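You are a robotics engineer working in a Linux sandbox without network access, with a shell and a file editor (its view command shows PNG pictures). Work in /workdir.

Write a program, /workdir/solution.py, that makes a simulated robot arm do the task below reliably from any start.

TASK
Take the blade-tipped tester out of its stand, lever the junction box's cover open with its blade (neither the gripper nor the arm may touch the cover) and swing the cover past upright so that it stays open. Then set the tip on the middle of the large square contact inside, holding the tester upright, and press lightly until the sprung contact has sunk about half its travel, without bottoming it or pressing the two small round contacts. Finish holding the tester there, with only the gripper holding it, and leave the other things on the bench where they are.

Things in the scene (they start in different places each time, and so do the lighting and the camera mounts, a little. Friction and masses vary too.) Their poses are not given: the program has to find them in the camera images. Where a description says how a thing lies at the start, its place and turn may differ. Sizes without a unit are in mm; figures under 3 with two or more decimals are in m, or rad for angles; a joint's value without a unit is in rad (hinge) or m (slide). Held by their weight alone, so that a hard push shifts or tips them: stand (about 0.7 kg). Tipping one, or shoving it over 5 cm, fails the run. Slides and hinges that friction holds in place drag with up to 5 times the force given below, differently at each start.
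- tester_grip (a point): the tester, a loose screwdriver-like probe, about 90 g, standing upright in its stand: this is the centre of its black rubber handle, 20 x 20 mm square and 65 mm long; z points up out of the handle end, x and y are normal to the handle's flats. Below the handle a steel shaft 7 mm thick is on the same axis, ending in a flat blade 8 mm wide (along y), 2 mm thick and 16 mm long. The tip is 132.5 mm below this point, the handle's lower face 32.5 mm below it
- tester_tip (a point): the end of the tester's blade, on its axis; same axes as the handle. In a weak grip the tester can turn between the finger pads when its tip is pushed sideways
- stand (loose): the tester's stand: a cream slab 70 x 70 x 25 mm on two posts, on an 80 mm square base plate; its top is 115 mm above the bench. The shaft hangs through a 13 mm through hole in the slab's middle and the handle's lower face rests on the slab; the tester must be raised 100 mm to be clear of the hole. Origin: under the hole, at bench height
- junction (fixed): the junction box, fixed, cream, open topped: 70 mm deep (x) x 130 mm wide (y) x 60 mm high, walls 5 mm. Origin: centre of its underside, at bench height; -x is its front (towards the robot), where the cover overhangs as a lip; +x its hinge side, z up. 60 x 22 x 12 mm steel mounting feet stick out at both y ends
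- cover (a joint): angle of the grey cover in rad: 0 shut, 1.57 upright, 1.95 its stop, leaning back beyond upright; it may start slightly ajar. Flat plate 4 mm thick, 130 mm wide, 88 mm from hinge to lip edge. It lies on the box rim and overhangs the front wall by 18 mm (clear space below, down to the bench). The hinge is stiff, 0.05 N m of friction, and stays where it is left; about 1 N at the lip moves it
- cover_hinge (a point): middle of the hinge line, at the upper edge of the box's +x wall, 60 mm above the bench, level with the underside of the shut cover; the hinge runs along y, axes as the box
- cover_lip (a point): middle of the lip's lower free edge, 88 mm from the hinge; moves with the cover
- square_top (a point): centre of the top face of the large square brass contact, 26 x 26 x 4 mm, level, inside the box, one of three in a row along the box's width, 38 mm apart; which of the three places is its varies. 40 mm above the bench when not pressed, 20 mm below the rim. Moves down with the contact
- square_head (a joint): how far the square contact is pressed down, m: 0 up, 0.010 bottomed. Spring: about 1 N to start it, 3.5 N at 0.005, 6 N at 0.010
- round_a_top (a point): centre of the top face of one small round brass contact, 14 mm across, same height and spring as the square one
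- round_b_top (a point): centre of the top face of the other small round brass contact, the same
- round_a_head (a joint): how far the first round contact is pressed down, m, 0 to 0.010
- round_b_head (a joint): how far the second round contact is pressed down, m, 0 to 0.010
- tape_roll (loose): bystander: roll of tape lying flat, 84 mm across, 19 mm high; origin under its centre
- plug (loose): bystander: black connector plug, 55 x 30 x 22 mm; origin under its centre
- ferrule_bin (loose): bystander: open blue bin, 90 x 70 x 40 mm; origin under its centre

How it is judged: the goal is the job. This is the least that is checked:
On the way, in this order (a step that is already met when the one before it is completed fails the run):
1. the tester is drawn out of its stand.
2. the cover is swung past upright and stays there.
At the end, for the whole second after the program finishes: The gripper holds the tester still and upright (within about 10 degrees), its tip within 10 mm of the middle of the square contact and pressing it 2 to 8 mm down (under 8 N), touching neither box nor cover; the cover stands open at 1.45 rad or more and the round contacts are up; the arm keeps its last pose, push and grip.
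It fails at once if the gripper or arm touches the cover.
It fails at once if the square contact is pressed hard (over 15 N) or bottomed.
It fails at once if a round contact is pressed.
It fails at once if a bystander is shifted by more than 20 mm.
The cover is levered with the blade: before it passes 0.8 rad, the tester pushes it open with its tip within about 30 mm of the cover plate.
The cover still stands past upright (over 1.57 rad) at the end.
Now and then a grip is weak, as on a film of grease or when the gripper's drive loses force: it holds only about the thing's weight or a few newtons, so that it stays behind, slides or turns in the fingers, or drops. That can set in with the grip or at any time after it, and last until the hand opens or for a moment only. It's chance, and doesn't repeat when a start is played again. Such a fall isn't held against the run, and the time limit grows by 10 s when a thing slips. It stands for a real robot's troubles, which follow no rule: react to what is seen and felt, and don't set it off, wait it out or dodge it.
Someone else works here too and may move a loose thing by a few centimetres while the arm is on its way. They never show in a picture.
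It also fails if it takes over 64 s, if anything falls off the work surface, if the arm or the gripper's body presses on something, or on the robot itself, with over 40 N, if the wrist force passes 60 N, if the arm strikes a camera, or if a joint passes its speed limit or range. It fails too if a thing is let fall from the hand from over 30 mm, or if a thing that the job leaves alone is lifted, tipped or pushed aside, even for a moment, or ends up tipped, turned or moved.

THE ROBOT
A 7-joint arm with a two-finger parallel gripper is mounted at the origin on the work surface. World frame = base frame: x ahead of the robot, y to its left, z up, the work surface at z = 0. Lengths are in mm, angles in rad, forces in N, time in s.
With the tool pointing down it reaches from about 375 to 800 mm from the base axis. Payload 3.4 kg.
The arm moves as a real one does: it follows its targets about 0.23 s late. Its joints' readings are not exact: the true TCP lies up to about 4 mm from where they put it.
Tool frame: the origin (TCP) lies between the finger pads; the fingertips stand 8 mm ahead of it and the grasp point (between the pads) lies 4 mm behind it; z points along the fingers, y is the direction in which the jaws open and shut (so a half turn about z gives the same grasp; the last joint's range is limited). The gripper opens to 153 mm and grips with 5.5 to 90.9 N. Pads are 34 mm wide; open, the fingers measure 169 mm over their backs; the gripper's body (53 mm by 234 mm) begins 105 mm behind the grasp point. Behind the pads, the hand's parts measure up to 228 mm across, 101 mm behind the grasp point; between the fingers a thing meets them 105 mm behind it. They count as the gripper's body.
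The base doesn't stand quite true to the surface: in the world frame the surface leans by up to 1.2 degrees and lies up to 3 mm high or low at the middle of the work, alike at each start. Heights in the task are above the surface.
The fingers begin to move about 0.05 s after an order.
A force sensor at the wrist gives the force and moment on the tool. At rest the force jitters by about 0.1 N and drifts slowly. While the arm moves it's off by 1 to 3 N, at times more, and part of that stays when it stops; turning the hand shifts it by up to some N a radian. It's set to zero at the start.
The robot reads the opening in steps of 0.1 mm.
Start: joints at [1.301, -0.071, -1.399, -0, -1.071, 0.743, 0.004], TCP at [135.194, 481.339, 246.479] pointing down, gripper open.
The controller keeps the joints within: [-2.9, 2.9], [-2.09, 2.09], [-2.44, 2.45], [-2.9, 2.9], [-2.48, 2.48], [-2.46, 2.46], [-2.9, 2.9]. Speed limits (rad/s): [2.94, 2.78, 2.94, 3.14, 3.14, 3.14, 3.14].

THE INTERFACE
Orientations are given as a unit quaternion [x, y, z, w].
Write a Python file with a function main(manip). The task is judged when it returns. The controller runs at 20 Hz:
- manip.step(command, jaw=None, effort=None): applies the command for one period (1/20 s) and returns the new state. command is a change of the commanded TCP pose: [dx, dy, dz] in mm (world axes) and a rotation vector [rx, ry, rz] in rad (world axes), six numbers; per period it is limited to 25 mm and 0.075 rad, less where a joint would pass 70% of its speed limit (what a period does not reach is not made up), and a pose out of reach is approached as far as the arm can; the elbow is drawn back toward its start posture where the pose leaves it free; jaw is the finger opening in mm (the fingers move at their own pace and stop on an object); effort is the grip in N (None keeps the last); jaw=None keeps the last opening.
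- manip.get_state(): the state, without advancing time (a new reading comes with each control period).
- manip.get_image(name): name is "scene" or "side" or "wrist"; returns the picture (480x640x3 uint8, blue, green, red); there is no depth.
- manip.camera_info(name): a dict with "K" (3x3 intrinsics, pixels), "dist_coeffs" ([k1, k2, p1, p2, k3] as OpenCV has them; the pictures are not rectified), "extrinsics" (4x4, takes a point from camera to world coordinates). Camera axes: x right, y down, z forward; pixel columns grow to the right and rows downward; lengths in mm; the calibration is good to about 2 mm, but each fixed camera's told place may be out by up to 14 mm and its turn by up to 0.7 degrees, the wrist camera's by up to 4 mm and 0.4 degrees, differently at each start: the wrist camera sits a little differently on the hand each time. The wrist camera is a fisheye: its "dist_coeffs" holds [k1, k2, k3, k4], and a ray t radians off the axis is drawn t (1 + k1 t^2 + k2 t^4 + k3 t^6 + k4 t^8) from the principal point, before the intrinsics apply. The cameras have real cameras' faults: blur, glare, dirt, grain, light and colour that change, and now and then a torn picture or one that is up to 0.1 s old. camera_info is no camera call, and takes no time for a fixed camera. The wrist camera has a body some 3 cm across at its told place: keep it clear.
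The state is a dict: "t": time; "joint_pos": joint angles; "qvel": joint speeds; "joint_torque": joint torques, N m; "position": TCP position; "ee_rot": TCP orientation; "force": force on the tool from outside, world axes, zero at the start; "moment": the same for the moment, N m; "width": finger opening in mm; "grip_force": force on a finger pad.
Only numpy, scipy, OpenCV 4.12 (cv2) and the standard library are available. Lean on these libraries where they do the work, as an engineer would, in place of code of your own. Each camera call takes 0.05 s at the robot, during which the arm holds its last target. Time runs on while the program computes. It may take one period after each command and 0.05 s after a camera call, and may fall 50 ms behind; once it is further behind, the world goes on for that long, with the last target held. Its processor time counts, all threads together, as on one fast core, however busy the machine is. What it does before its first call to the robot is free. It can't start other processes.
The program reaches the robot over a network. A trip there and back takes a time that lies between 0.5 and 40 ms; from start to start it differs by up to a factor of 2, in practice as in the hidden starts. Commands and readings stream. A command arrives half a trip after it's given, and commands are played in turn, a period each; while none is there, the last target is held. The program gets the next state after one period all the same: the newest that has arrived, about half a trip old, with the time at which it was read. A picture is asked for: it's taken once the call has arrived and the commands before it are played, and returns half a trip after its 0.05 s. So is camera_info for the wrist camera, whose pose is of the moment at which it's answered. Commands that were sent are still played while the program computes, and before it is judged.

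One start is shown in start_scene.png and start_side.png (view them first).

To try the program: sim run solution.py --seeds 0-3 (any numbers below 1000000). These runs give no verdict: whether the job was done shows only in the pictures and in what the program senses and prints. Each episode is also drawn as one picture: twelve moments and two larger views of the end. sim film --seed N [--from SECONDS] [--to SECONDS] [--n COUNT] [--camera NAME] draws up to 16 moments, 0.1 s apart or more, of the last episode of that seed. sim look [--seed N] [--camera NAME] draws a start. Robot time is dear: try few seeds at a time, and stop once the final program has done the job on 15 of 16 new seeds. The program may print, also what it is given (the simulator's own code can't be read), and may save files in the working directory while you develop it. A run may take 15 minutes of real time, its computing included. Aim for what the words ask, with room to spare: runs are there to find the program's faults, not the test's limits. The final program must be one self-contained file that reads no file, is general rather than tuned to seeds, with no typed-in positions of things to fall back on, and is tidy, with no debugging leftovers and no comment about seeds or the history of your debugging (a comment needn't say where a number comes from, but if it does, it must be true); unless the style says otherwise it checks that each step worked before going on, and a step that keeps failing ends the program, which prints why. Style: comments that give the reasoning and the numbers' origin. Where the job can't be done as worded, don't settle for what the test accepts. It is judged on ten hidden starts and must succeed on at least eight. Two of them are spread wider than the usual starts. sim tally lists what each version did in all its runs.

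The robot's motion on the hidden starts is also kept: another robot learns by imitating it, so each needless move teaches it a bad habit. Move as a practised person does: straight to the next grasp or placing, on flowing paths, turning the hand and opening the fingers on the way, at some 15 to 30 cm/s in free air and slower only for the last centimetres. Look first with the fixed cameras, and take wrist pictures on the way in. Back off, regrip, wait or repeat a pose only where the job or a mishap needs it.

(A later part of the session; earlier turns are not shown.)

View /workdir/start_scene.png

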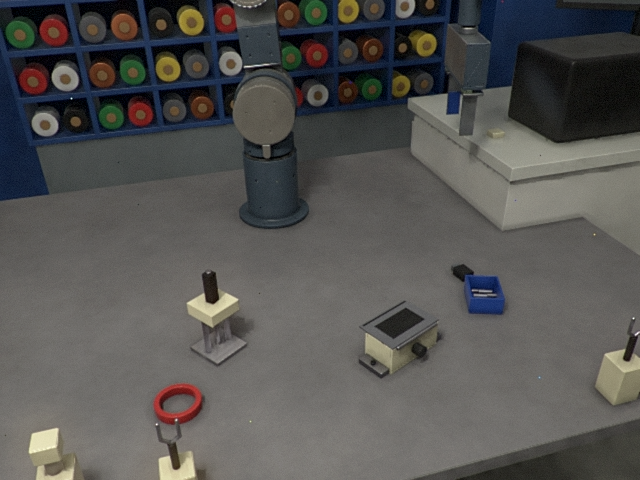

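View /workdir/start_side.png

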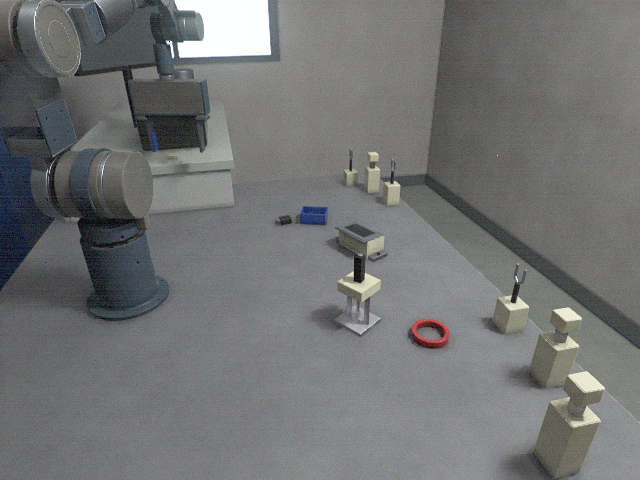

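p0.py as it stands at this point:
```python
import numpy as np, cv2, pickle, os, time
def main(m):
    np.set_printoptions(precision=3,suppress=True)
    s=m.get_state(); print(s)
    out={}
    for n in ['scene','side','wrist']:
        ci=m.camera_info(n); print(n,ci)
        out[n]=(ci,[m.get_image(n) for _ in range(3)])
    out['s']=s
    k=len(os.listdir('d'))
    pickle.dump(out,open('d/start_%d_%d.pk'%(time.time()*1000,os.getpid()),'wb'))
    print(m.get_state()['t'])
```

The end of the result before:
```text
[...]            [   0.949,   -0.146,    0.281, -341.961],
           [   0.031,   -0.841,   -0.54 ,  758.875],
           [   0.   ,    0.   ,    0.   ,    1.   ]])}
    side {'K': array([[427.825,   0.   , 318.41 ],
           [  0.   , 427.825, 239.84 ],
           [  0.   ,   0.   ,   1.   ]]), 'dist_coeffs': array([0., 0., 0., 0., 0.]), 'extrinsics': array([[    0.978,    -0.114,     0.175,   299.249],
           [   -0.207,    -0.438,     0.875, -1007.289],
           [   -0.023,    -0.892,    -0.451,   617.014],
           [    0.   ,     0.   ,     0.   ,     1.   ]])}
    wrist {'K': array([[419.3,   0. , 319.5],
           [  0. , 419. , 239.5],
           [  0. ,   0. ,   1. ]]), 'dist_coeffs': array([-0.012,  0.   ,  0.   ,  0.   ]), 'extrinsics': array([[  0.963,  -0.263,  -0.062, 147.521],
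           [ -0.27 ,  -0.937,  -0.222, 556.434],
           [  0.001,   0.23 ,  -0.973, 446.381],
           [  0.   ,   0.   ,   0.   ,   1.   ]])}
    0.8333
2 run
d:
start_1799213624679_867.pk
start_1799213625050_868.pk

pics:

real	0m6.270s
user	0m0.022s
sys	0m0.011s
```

```bash
cd /workdir; sim look --seed 2; sim look --seed 3 --camera wrist; ls pics . ; sim tally; cat > v0.py <<'E'
import pickle,glob,cv2,numpy as np
fs=sorted(glob.glob('d/start*'))
rows=[]
for f in fs:
    o=pickle.load(open(f,'rb'))
    rows.append(np.hstack([o[n][1][0] for n in['scene','side','wrist']]))
cv2.imwrite('a.png',np.vstack(rows))
E
python3 v0.py
```

View /workdir/a.png

```text
picture: /workdir/pics/look_1.png
picture: /workdir/pics/look_2.png
.:
d
p0.py
pics
start_scene.png
start_side.png

pics:
look_1.png
look_2.png
version 1, p0.py: 2 runs, on seeds 0-1; peak wrist force 0 N, highest fall 0 mm, largest shift of a thing to be left alone 0 mm
The program as it stands hasn't run.
```

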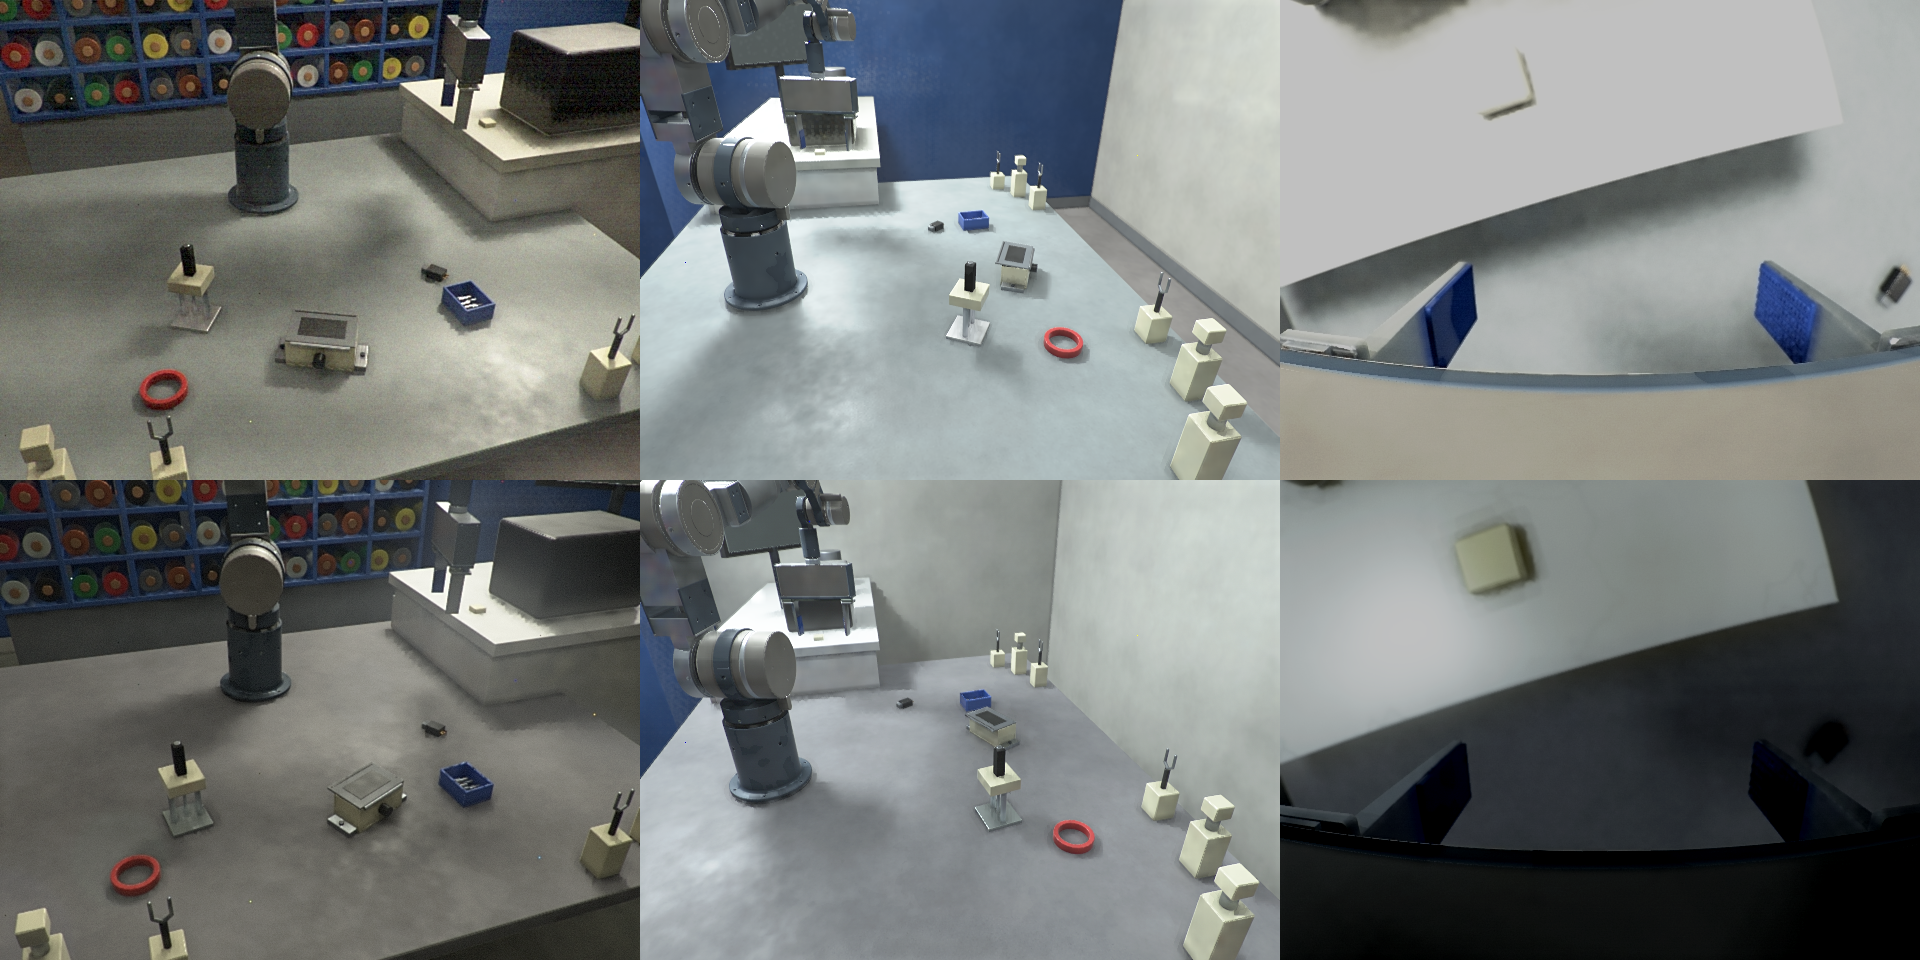

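```bash
cd /workdir; cat > p0.py <<'E'
import numpy as np, cv2, pickle, os, time
def main(m):
    out={}
    for n in ['scene','side','wrist']:
        ci=m.camera_info(n)
        out[n]=(ci,[m.get_image(n) for _ in range(2)])
    out['s']=m.get_state()
    key='%d'%(out['scene'][0]['extrinsics'][0,3]*1000)
    print('KEY',key)
    pickle.dump(out,open('d/start_%s.pk'%key,'wb'))
E
mv d/start_1799213624679_867.pk d/s0.pk; mv d/start_1799213625050_868.pk d/s1.pk
sim run p0.py --seeds 2-19 | awk '/^seed/{s=$2;sub(":","",s)} /KEY/{print "mv d/start_"$2".pk d/s"s".pk"}' | sh; ls d
cat > v0.py <<'E'
import pickle,glob,cv2,numpy as np
O=[pickle.load(open('d/s%d.pk'%i,'rb')) for i in range(20)]
for n,sl in(('scene',np.s_[180:450,80:560]),('side',np.s_[140:410,130:610])):
    cv2.imwrite(n+'_all.png',np.vstack([np.hstack([o[n][1][0][sl] for o in O[r*4:r*4+4]]) for r in range(5)]))
E
python3 v0.py
```

View /workdir/scene_all.png

View /workdir/side_all.png

```text
s0.pk
s1.pk
s10.pk
s11.pk
s12.pk
s13.pk
s14.pk
s15.pk
s16.pk
s17.pk
s18.pk
s19.pk
s2.pk
s3.pk
s4.pk
s5.pk
s6.pk
s7.pk
s8.pk
s9.pk
```

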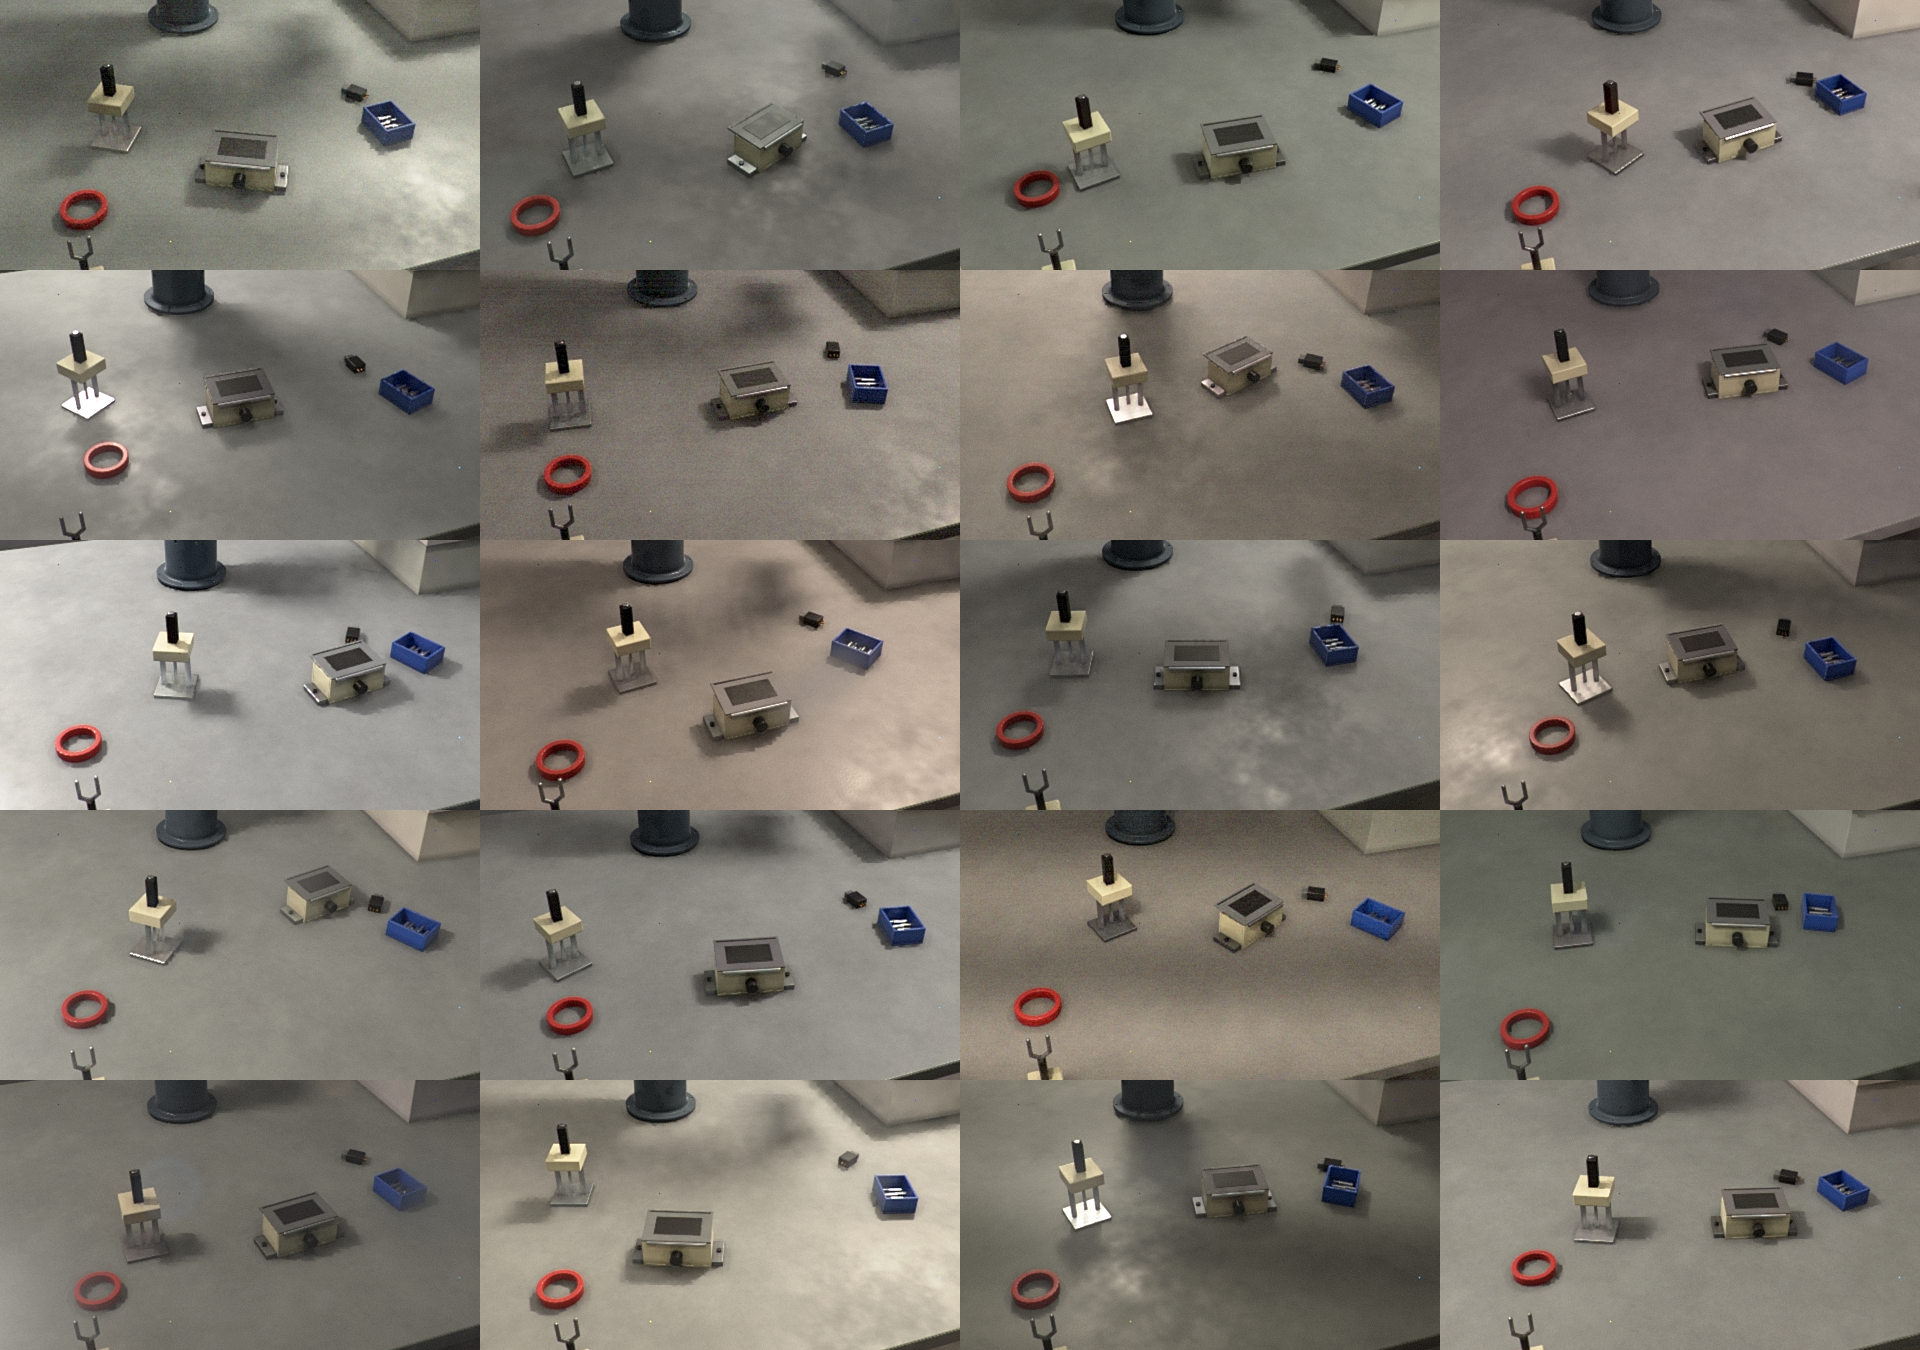

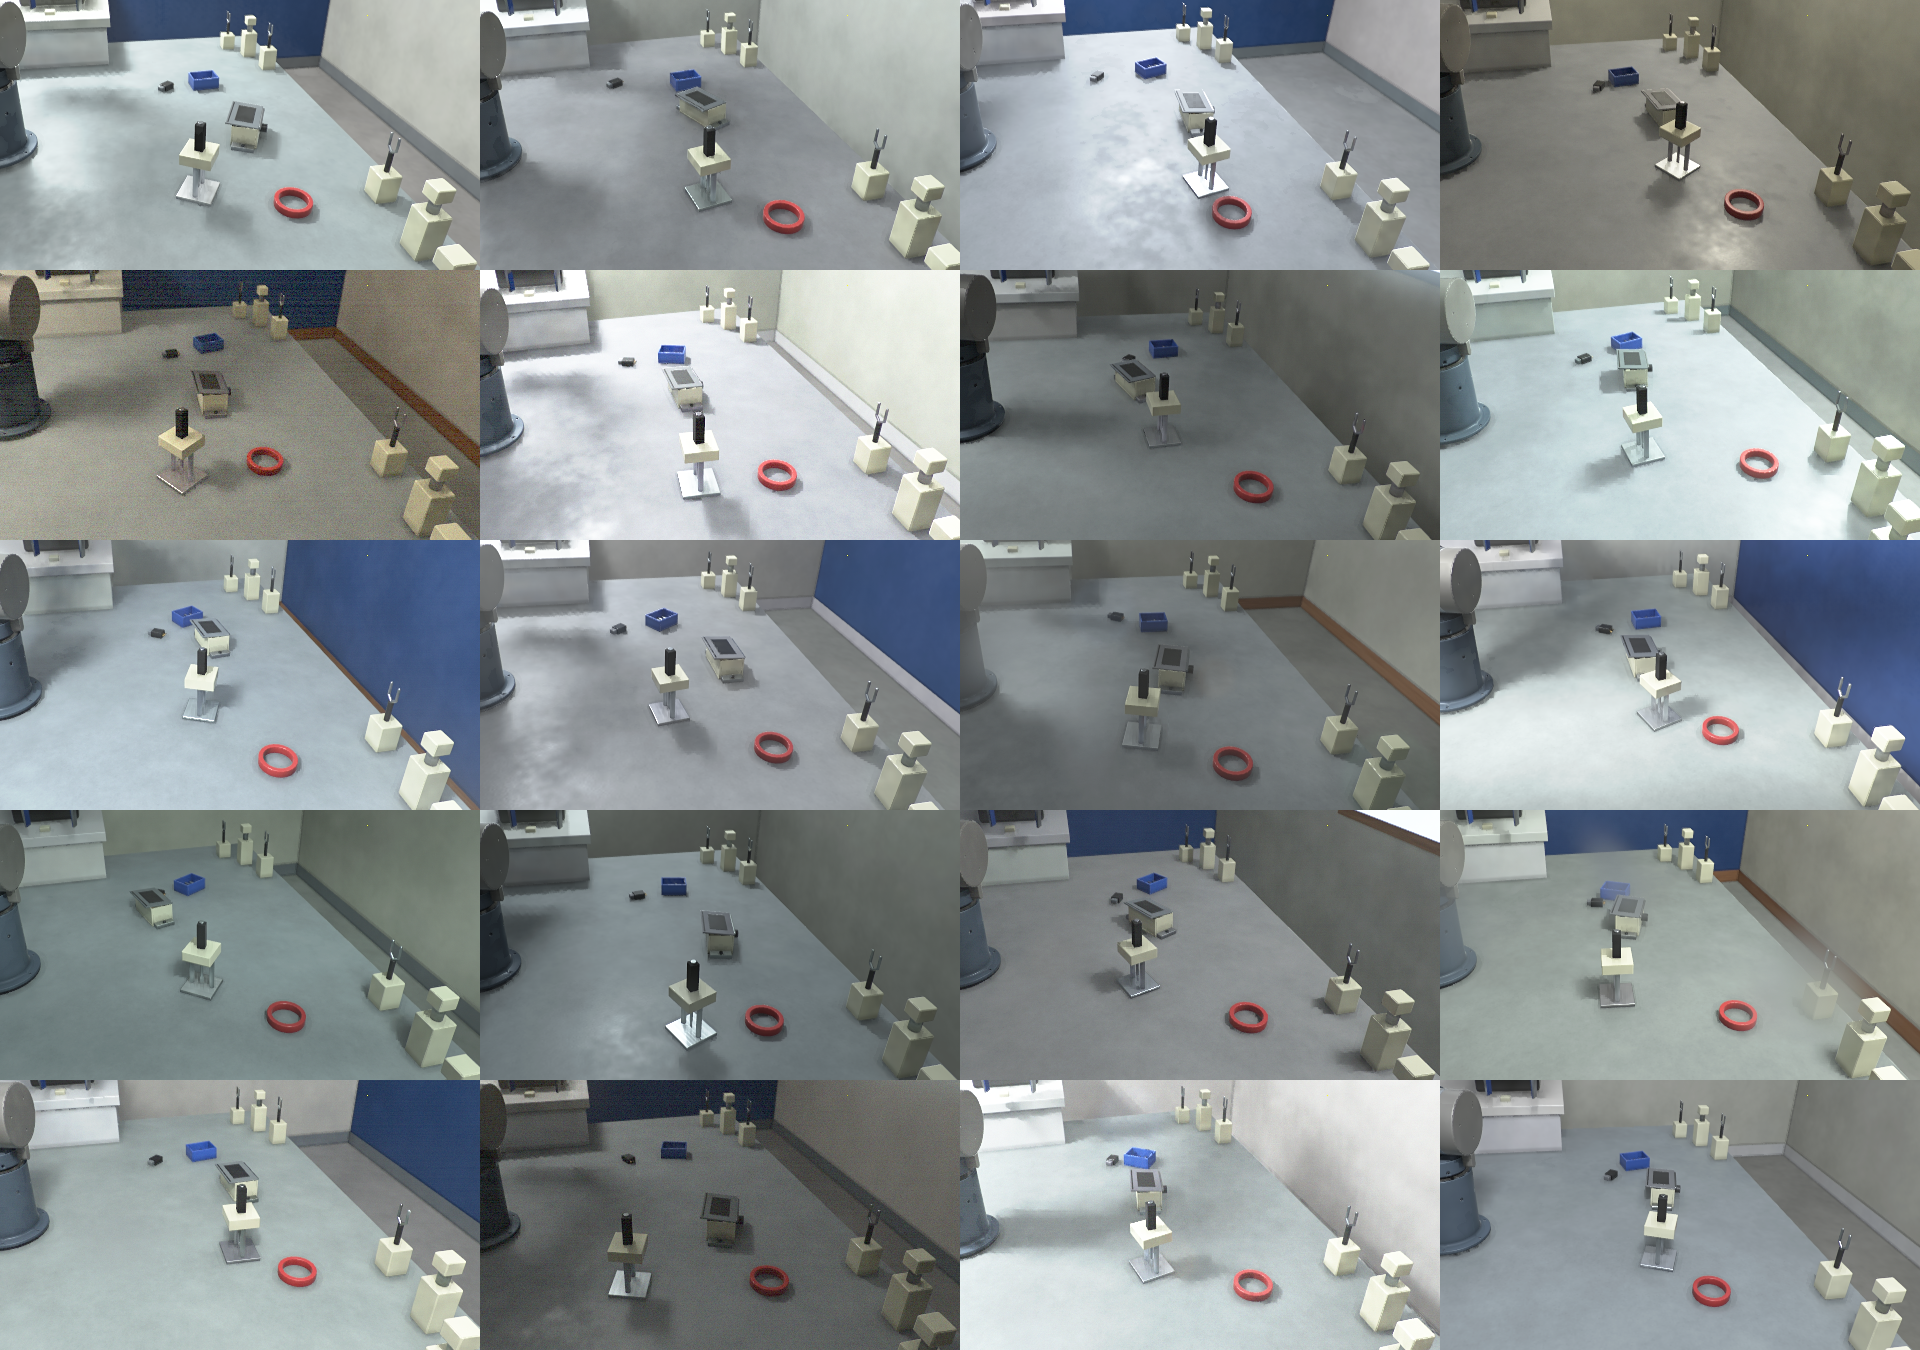

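```bash
cd /workdir; cat > v1.py <<'E'
import pickle,cv2,numpy as np
from scipy.spatial.transform import Rotation as R
np.set_printoptions(precision=3,suppress=True)
def ray(ci,u,v,z):
    d=ci['extrinsics'][:3,:3]@np.linalg.solve(ci['K'],[u,v,1]);o=ci['extrinsics'][:3,3]
    return o+d*(z-o[2])/d[2]
o=pickle.load(open('d/s19.pk','rb'))
a=cv2.resize(o['scene'][1][0][240:360,190:450],None,fx=6,fy=6,interpolation=cv2.INTER_CUBIC)
o2=pickle.load(open('d/s0.pk','rb'))
b=cv2.resize(o2['side'][1][0][230:350,230:490],None,fx=6,fy=6,interpolation=cv2.INTER_CUBIC)
cv2.imwrite('a.png',np.vstack([a,b]))
s=o['s'];T=np.eye(4);T[:3,:3]=R.from_quat(s['ee_rot']).as_matrix();T[:3,3]=s['position']
print(T);print(np.linalg.inv(T)@o['wrist'][0]['extrinsics'])
print(ray(o['scene'][0],233,257,180),ray(o['scene'][0],394,299,64))
E
python3 v1.py
```

View /workdir/a.png

```text
[[ -0.27   -0.963  -0.    135.14 ]
 [ -0.963   0.27   -0.001 481.274]
 [  0.001   0.     -1.    246.298]
 [  0.      0.      0.      1.   ]]
[[   0.       0.973    0.23   -75.6  ]
 [  -1.       0.      -0.001    8.421]
 [  -0.001   -0.23     0.973 -200.119]
 [   0.       0.       0.       1.   ]]
[ 511.523 -173.73   180.   ] [568.672 150.333  64.   ]
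```

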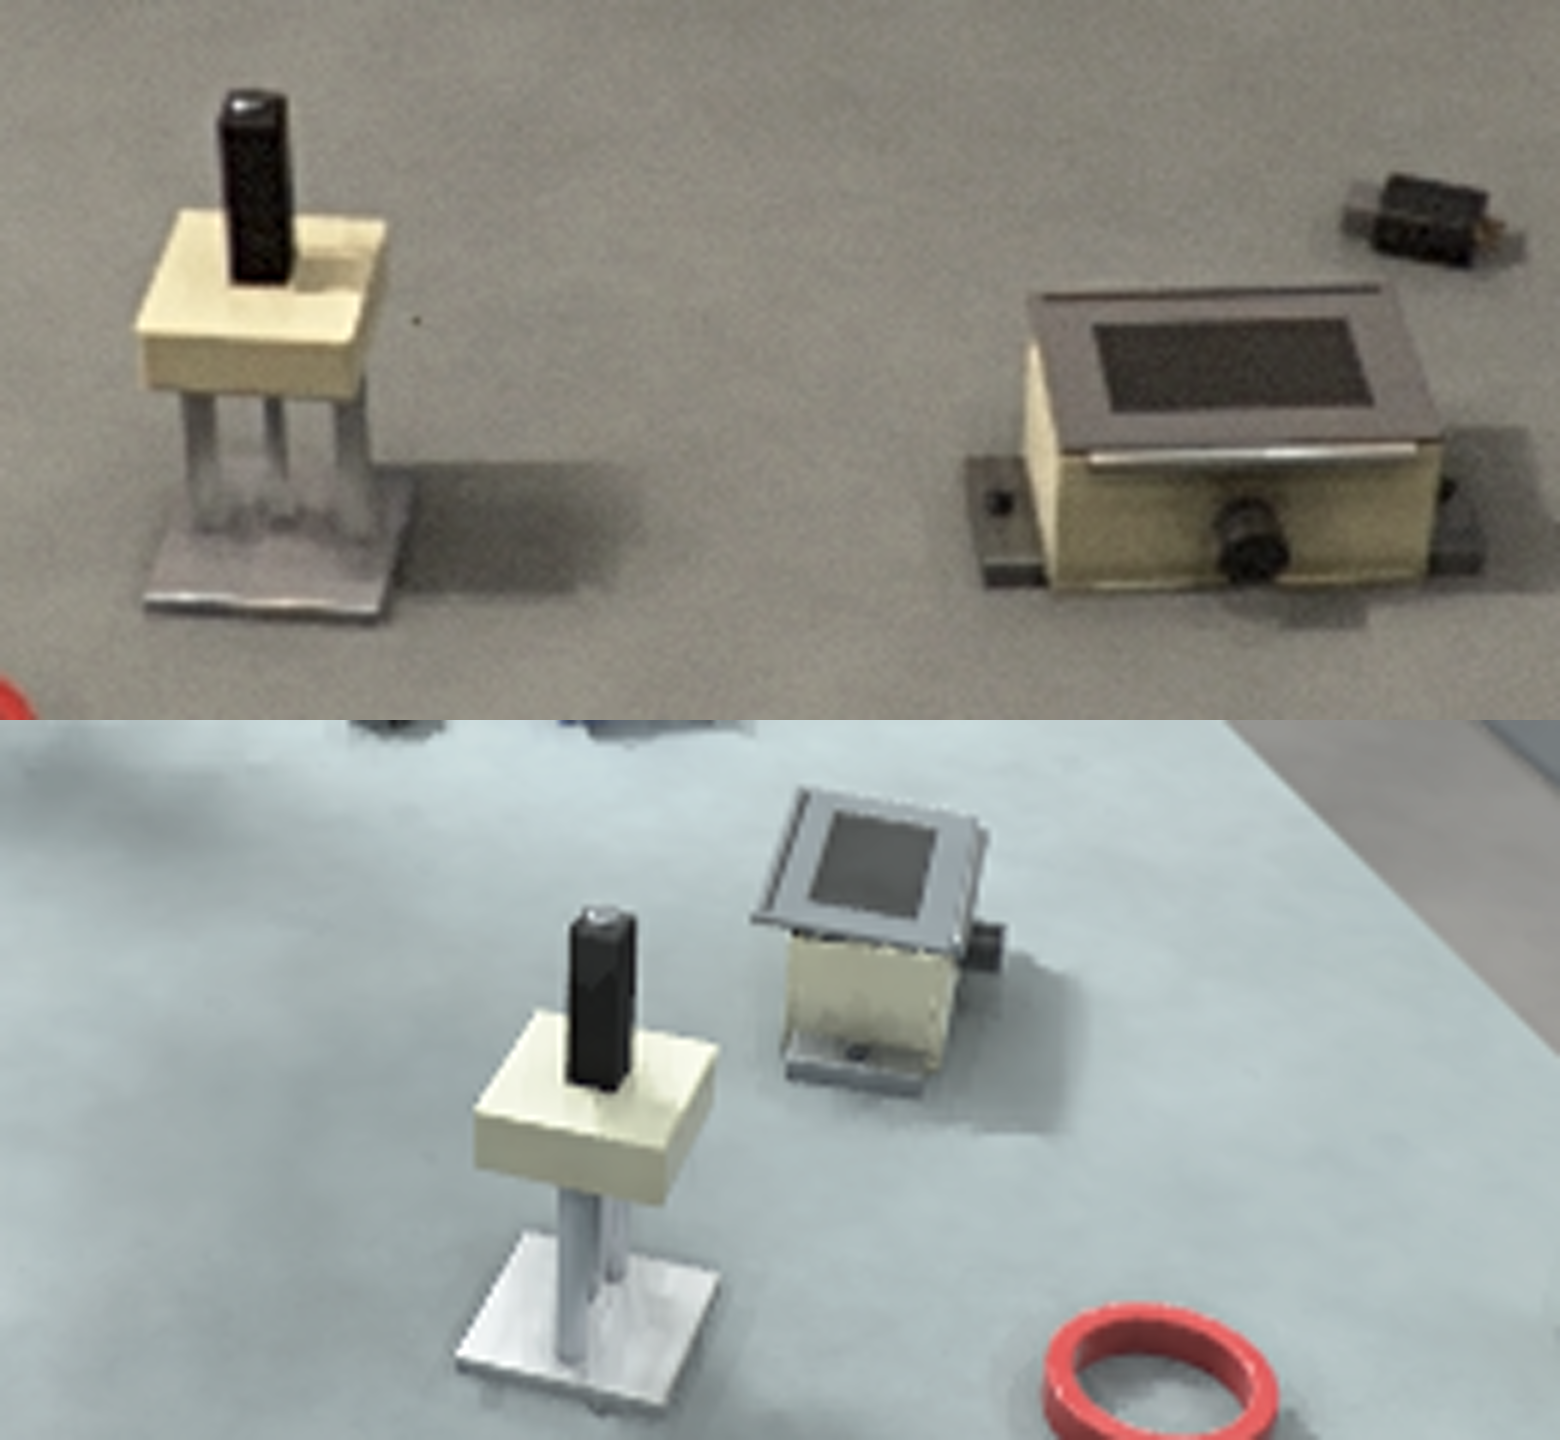

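```bash
cd /workdir; cat > vis.py <<'E'
from collections import deque
from itertools import product
import cv2
import numpy as np
from scipy.optimize import least_squares
from scipy.spatial.transform import Rotation, Slerp

def pose(xyz=(0, 0, 0), rotvec=(0, 0, 0)):
    T = np.eye(4)
    T[:3, :3] = cv2.Rodrigues(np.asarray(rotvec, float))[0]
    T[:3, 3] = xyz
    return T
def apply(T, p):
    return np.asarray(p, float) @ T[:3, :3].T + T[:3, 3]
inv=np.linalg.inv

class Block:
    def __init__(self, lo, hi, pitch=None):
        self.lo, self.hi = np.array(lo, float), np.array(hi, float)
        size = self.hi - self.lo
        pts, dirs = [], []
        for axis in range(3) if pitch else ():
            n = int(size[axis] / pitch)
            b, c = [k for k in range(3) if k != axis]
            for u, v in product({lo[b], hi[b]}, {lo[c], hi[c]}):
                for i in range(n):
                    p = np.empty(3)
                    p[[axis, b, c]] = lo[axis] + size[axis] * (i + .5) / n, u, v
                    pts.append(p); dirs.append(np.eye(3)[axis])
        self.points, self.dirs = np.reshape(pts, (-1, 3)), np.reshape(dirs, (-1, 3))
    def hides(self, T, eye, points):
        back = inv(T)
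        p = apply(back, points)
        ray = apply(back, eye) - p
        ray = ray / np.linalg.norm(ray, axis=1, keepdims=True) + 1e-9
        a, b = (self.lo - p) / ray, (self.hi - p) / ray
        enter, leave = np.minimum(a, b).max(1), np.maximum(a, b).min(1)
        return leave > np.maximum(enter, 0) + 0.3

SLAB = Block((-35,-35,90),(35,35,115),6)
PLATE = Block((-40,-40,6),(40,40,6),12)
HANDLE = Block((-10,-10,-32.5),(10,10,32.5),4)
BODY = Block((-35,-65,0),(35,65,60),9)
FEET = [Block((-30,65,0),(30,87,12),10),Block((-30,-87,0),(30,-65,12),10)]
COVER = Block((-88,-65,0),(0,65,4),9)
LABEL = Block((-66,-42,4),(-18,42,4),6)
def stand_model(p):
    T = pose(p[:3], (0,0,p[3]))
    return [(SLAB,T),(PLATE,T),(HANDLE,T@pose((0,0,147.5)))]
def box_model(p):
    T = pose(p[:3], (0,0,p[3]))
    C = T@pose((35,0,60),(0,p[4],0))
    return [(BODY,T),(FEET[0],T),(FEET[1],T),(COVER,C),(LABEL,C)]

class View:
    def __init__(self, image, info, T=None, occluders=()):
        self.image = image
        self.K, self.dist = np.asarray(info['K'],float), np.asarray(info['dist_coeffs'],float)
        self.T = np.asarray(info['extrinsics']) if T is None else T
        self.back = inv(self.T)
        self.occluders = list(occluders)
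        self.smooth = cv2.GaussianBlur(cv2.sqrt(image.astype(np.float32) + 6), (0, 0), 0.9)
    def project(self, points):
        p = apply(self.back, points)
        xy = p[:, :2] / np.maximum(p[:, 2:], 1.0)
        r = np.linalg.norm(xy, axis=1, keepdims=True) + 1e-9
        if len(self.dist) == 4:
            t = np.arctan(r)
            xy = xy * t / r * np.polyval([*self.dist[::-1], 1], t * t)
        else:
            xy = xy * np.polyval([*self.dist[[4, 1, 0]], 1], r * r)
        return xy * self.K.diagonal()[:2] + self.K[:2, 2]
    def edges(self, parts):
        pts = edge_points(parts)
        dirs = np.vstack([b.dirs @ T[:3, :3].T for b, T in parts])
        uv = self.project(pts)
        along = self.project(pts + dirs) - uv
        along /= np.linalg.norm(along, axis=1, keepdims=True) + 1e-9
        seen = ((uv > 4) & (uv < (635, 475))).all(1)
        for b, T in parts + self.occluders:
            if (b.hi > b.lo).all():
                seen &= ~b.hides(T, self.T[:3, 3], pts)
        return np.flatnonzero(seen), uv[seen], along[seen][:, ::-1] * (1, -1)
    def field(self, shrink):
        img = cv2.resize(self.smooth, None, fx=1/shrink, fy=1/shrink, interpolation=cv2.INTER_AREA)
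        gx, gy = (cv2.Sobel(img, -1, *d, scale=1/8) for d in ((1,0),(0,1)))
        mean = np.full((1,3), 1/3)
        c, s = cv2.transform(gx*gx-gy*gy, mean), cv2.transform(2*gx*gy, mean)
        m = cv2.magnitude(c, s)
        w = 1/(m + 8*np.median(m[::4,::4]) + 1e-3)
        return cv2.GaussianBlur(cv2.merge([c*w, s*w]), (0,0), 0.8)

def edge_points(parts):
    return np.vstack([apply(T, b.points) for b, T in parts])

def slide(view, field, shrink, model, p, reach):
    """best horizontal shift"""
    p = np.array(p, float)
    _, uv, n = view.edges(model(p))
    if len(uv) < 30: return -1, p
    anchor = p[:3] + (0,0,70)
    g = np.arange(-reach, reach+1, 2.0)
    uv0 = view.project(anchor + np.array([[0,0,0],[1,0,0],[0,1,0]]))
    J = (uv0[1:] - uv0[0]).T / shrink
    pad = np.ceil(np.abs(J).sum(1) * reach).astype(int)
    px = np.rint((uv + .5)/shrink - .5).astype(int)
    lo = px.min(0); size = px.max(0) - lo + 1
    tpl = np.zeros((size[1], size[0], 2), np.float32)
    np.add.at(tpl, (px[:,1]-lo[1], px[:,0]-lo[0]), np.c_[n[:,0]**2-n[:,1]**2, 2*n[:,0]*n[:,1]])
    win = cv2.warpAffine(field, np.c_[np.eye(2), pad-lo], tuple(size+2*pad), flags=cv2.INTER_NEAREST)
    _, best, _, at = cv2.minMaxLoc(cv2.matchTemplate(win, tpl, cv2.TM_CCORR))
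    p[:2] += np.linalg.solve(J, at - pad)
    return best/len(uv), p

def match(view, parts, reach):
    idx, uv, n = view.edges(parts)
    if not len(idx): return idx, uv, n, np.zeros(0), np.zeros(0)
    steps = np.arange(-reach-1, reach+1.1, .5)
    prof = 0
    for side in (-1.5, 0, 1.5):
        grid = (uv + side*n[:, ::-1]*(1,-1))[:,None] + steps[:,None]*n[:,None]
        prof = prof + cv2.remap(view.smooth, grid.astype(np.float32), None, cv2.INTER_LINEAR, borderMode=cv2.BORDER_REPLICATE)/3
    g = np.linalg.norm(prof[:,2:]-prof[:,:-2], axis=2)
    mid, s = g[:,1:-1], steps[2:-2]
    peak = (mid>=g[:,:-2])&(mid>=g[:,2:])
    strength = mid**2/(mid**2+0.3**2)*peak
    k = (np.sqrt(mid)*strength*np.exp(-.5*(s/(.7*reach))**2)).argmax(1)
    r = np.arange(len(k))
    a,b,c = g[r,k],g[r,k+1],g[r,k+2]
    off = s[k] + .25*np.clip((c-a)/(2*b-a-c+1e-9),-1,1)
    return idx, uv+off[:,None]*n, n, strength[r,k], off

def fit(views, model, p0, sigma, reaches=(6,3,2), start=None):
    p0, sigma = np.array(p0,float), np.array(sigma,float)
    free = sigma>0
    def params(x):
        p = p0.copy(); p[free] += x*sigma[free]; return p
    x = np.zeros(free.sum()) if start is None else (start-p0)[free]/sigma[free]
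    for reach in reaches:
        M = [match(v, model(params(x)), reach) for v in views]
        def res(x):
            pts = edge_points(model(params(x)))
            out=[x]
            for v,(idx,uv,n,w,_) in zip(views,M):
                e = ((v.project(pts[idx])-uv)*n).sum(1)
                c = reach/4
                out.append(.5*w*e/np.sqrt(1+np.abs(e)/c))
            return np.concatenate(out)
        x = least_squares(res, x, method='lm', xtol=1e-3, ftol=1e-3).x
    p = params(x)
    q=[]
    for v in views:
        _,_,_,w,off = match(v, model(p), 3)
        q.append((w*(np.abs(off)<1.2)).sum()/max(len(w),20))
    return p, np.mean(q)

def search(view, model, guesses, reach, shrink, sigma, keep=3):
    field = view.field(shrink)
    found = sorted((slide(view, field, shrink, model, g, reach) for g in guesses), key=lambda f:-f[0])
    found = [slide(view, field, shrink, model, p, 12) for _,p in found[:2*keep]]
    found.sort(key=lambda f:-f[0])
    return max((fit([view], model, p, sigma, (4,3,2))+(s,) for s,p in found[:keep]), key=lambda f:f[1])

def draw(view, parts, img, scale=1, col=(0,255,0)):
    for u in view.edges(parts)[1]:
        cv2.circle(img, tuple(np.rint(((u+.5)*scale-.5)*16).astype(int)), 16, col, -1, cv2.LINE_AA, 4)
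E
cat > t1.py <<'E'
from vis import *
import pickle,time
cv2.setNumThreads(1)
np.set_printoptions(precision=2,suppress=True,linewidth=200)
ims=[]
for i in range(20):
    o=pickle.load(open('d/s%d.pk'%i,'rb'))
    t=time.process_time()
    v=View(o['scene'][1][0],o['scene'][0])
    tiles=[(x,y) for x in (400,560,720) for y in range(-400,401,160)]
    s,qs,a=search(v,stand_model,[(x,y,0,a) for x,y in tiles for a in np.radians([-30,0,30])],85,2,[20,20,0,.3])
    b,qb,c=search(v,box_model,[(x,y,0,a,.04) for x,y in tiles for a in np.radians(np.arange(-45,46,15))],85,2,[20,20,0,.3,.1])
    t=time.process_time()-t
    v2=View(o['side'][1][0],o['side'][0])
    s2,q2,_=search(v2,stand_model,[s],50,1,[20,20,0,.3])
    v2.occluders=stand_model(s2)
    b2,q3,_=search(v2,box_model,[b],50,1,[20,20,0,.3,.1])
    print(i,s,'%.2f %.2f'%(qs,a),s2-s,'%.2f'%q2,'|',b,'%.2f %.2f'%(qb,c),b2-b,'%.2f t%.2f'%(q3,t))
    im=cv2.resize(v.image,None,fx=2,fy=2);draw(v,stand_model(s),im,2);draw(v,box_model(b),im,2)
    ims.append(im[440:800,260:960])
cv2.imwrite('a.png',np.vstack([np.hstack(ims[r*3:r*3+3]) for r in range(4)]))
E
python3 t1.py
```

View /workdir/a.png

```text
0 [ 459.51 -252.31    0.     -0.5 ] 0.78 0.44 [ 12.36 -18.25   0.     0.03] 0.70 | [642.74 -30.66   0.    -0.41   0.08] 0.69 0.33 [ 12.62 -19.95   0.    -0.04  -0.04] 0.74 t0.51
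1 [ 549.21 -277.26    0.      0.14] 0.65 0.27 [-25.56 -18.7    0.    -0.01] 0.77 | [623.93  76.29   0.     0.45   0.02] 0.57 0.39 [-12.46 -17.16   0.    -0.02  -0.01] 0.68 t0.49
2 [ 600.99 -246.12    0.      0.22] 0.70 0.32 [ 2.74 -4.3   0.   -0.05] 0.76 | [654.61  35.02   0.    -0.04   0.06] 0.71 0.48 [15.2   6.94  0.   -0.02 -0.02] 0.75 t0.52
3 [ 593.68 -166.37    0.      0.56] 0.74 0.48 [-16.89 -13.89   0.     0.05] 0.74 | [623.59  84.53   0.     0.17   0.04] 0.78 0.48 [ -6.49 -13.2    0.    -0.03  -0.  ] 0.68 t0.40
4 [ 397.72 -300.35    0.      0.64] 0.73 0.41 [ 12.16 -15.97   0.     0.02] 0.77 | [521.53   8.17   0.    -0.03   0.11] 0.69 0.39 [ 15.69 -15.39   0.    -0.02  -0.02] 0.83 t0.47
5 [ 490.58 -317.66    0.     -0.04] 0.86 0.43 [-10.58   8.82   0.    -0.04] 0.77 | [547.91  61.59   0.     0.03   0.06] 0.75 0.39 [ 0.09 25.23  0.   -0.02 -0.01] 0.70 t0.40
6 [ 507.02 -143.98    0.      0.02] 0.69 0.49 [-3.49 14.39  0.   -0.01] 0.70 | [469.56 121.65   0.     0.36   0.03] 0.71 0.43 [ 6.32 23.92  0.   -0.02 -0.06] 0.76 t0.42
7 [ 453.22 -224.02    0.      0.1 ] 0.71 0.47 [  1.48 -10.63   0.    -0.03] 0.72 | [506.28 148.97   0.    -0.13   0.06] 0.73 0.50 [11.08 -3.71  0.   -0.    0.  ] 0.81 t0.46
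8 [ 536.52 -155.74    0.     -0.33] 0.82 0.40 [-36.68 -18.61   0.    -0.05] 0.77 | [634.63 182.51   0.     0.13   0.07] 0.76 0.44 [-27.65 -10.7    0.    -0.03  -0.02] 0.83 t0.41
9 [ 483.37 -164.85    0.      0.07] 0.63 0.40 [-14.84  -9.91   0.     0.04] 0.72 | [671.71  34.21   0.     0.05   0.06] 0.73 0.44 [-4.62 -7.34  0.   -0.04  0.02] 0.77 t0.46
10 [ 464.41 -232.83    0.     -0.27] 0.74 0.34 [-20.36  -2.69   0.     0.01] 0.80 | [583.72   4.34   0.    -0.28   0.02] 0.72 0.40 [-12.84   5.78   0.     0.    -0.02] 0.62 t0.42
11 [ 511.53 -210.62    0.      0.36] 0.67 0.37 [ 4.91 18.05  0.   -0.01] 0.77 | [513.21  39.47   0.     0.03   0.09] 0.75 0.49 [ 9.65 25.07  0.   -0.01 -0.03] 0.78 t0.46
12 [ 517.42 -184.65    0.      0.9 ] 0.64 0.30 [-37.89   3.33   0.     0.07] 0.65 | [456.65 201.15   0.     0.28   0.07] 0.74 0.50 [-37.56  16.36   0.    -0.02  -0.  ] 0.69 t0.39
13 [ 493.05 -322.43    0.      0.35] 0.53 0.39 [-17.74 -11.2    0.     0.03] 0.65 | [654.    19.79   0.    -0.21   0.07] 0.75 0.48 [-7.87 -4.69  0.   -0.01  0.04] 0.78 t0.41
14 [ 445.54 -162.93    0.      0.32] 0.65 0.36 [-15.21 -25.28   0.    -0.05] 0.72 | [522.25 129.64   0.     0.52   0.05] 0.71 0.49 [ -0.52 -22.03   0.    -0.04   0.03] 0.64 t0.39
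15 [ 457.61 -200.36    0.     -0.13] 0.81 0.27 [-21.93 -13.62   0.    -0.  ] 0.81 | [545.27 137.79   0.    -0.33   0.03] 0.72 0.47 [ -7.23 -11.45   0.     0.02   0.  ] 0.62 t0.42
16 [ 593.59 -209.88    0.     -0.04] 0.69 0.48 [-29.32 -21.35   0.     0.  ] 0.74 | [663.36  89.75   0.     0.11   0.02] 0.71 0.48 [-14.64 -10.83   0.    -0.    -0.01] 0.75 t0.48
17 [ 381.31 -293.46    0.     -0.32] 0.74 0.31 [-32.55 -11.22   0.     0.04] 0.77 | [ 632.78 -117.85    0.     -0.33    0.06] 0.80 0.45 [-22.54  -6.78   0.    -0.04  -0.01] 0.77 t0.47
18 [ 488.16 -233.34    0.      0.13] 0.67 0.38 [-34.54   2.9    0.     0.08] 0.64 | [542.15  74.15   0.    -0.16   0.06] 0.62 0.35 [-23.9   15.67   0.     0.01  -0.  ] 0.66 t0.43
19 [ 511.06 -175.03    0.     -0.32] 0.87 0.40 [11.32 -9.78  0.   -0.01] 0.87 | [585.56 145.87   0.    -0.22   0.07] 0.80 0.53 [19.26 -7.86  0.   -0.02 -0.03] 0.80 t0.40
```

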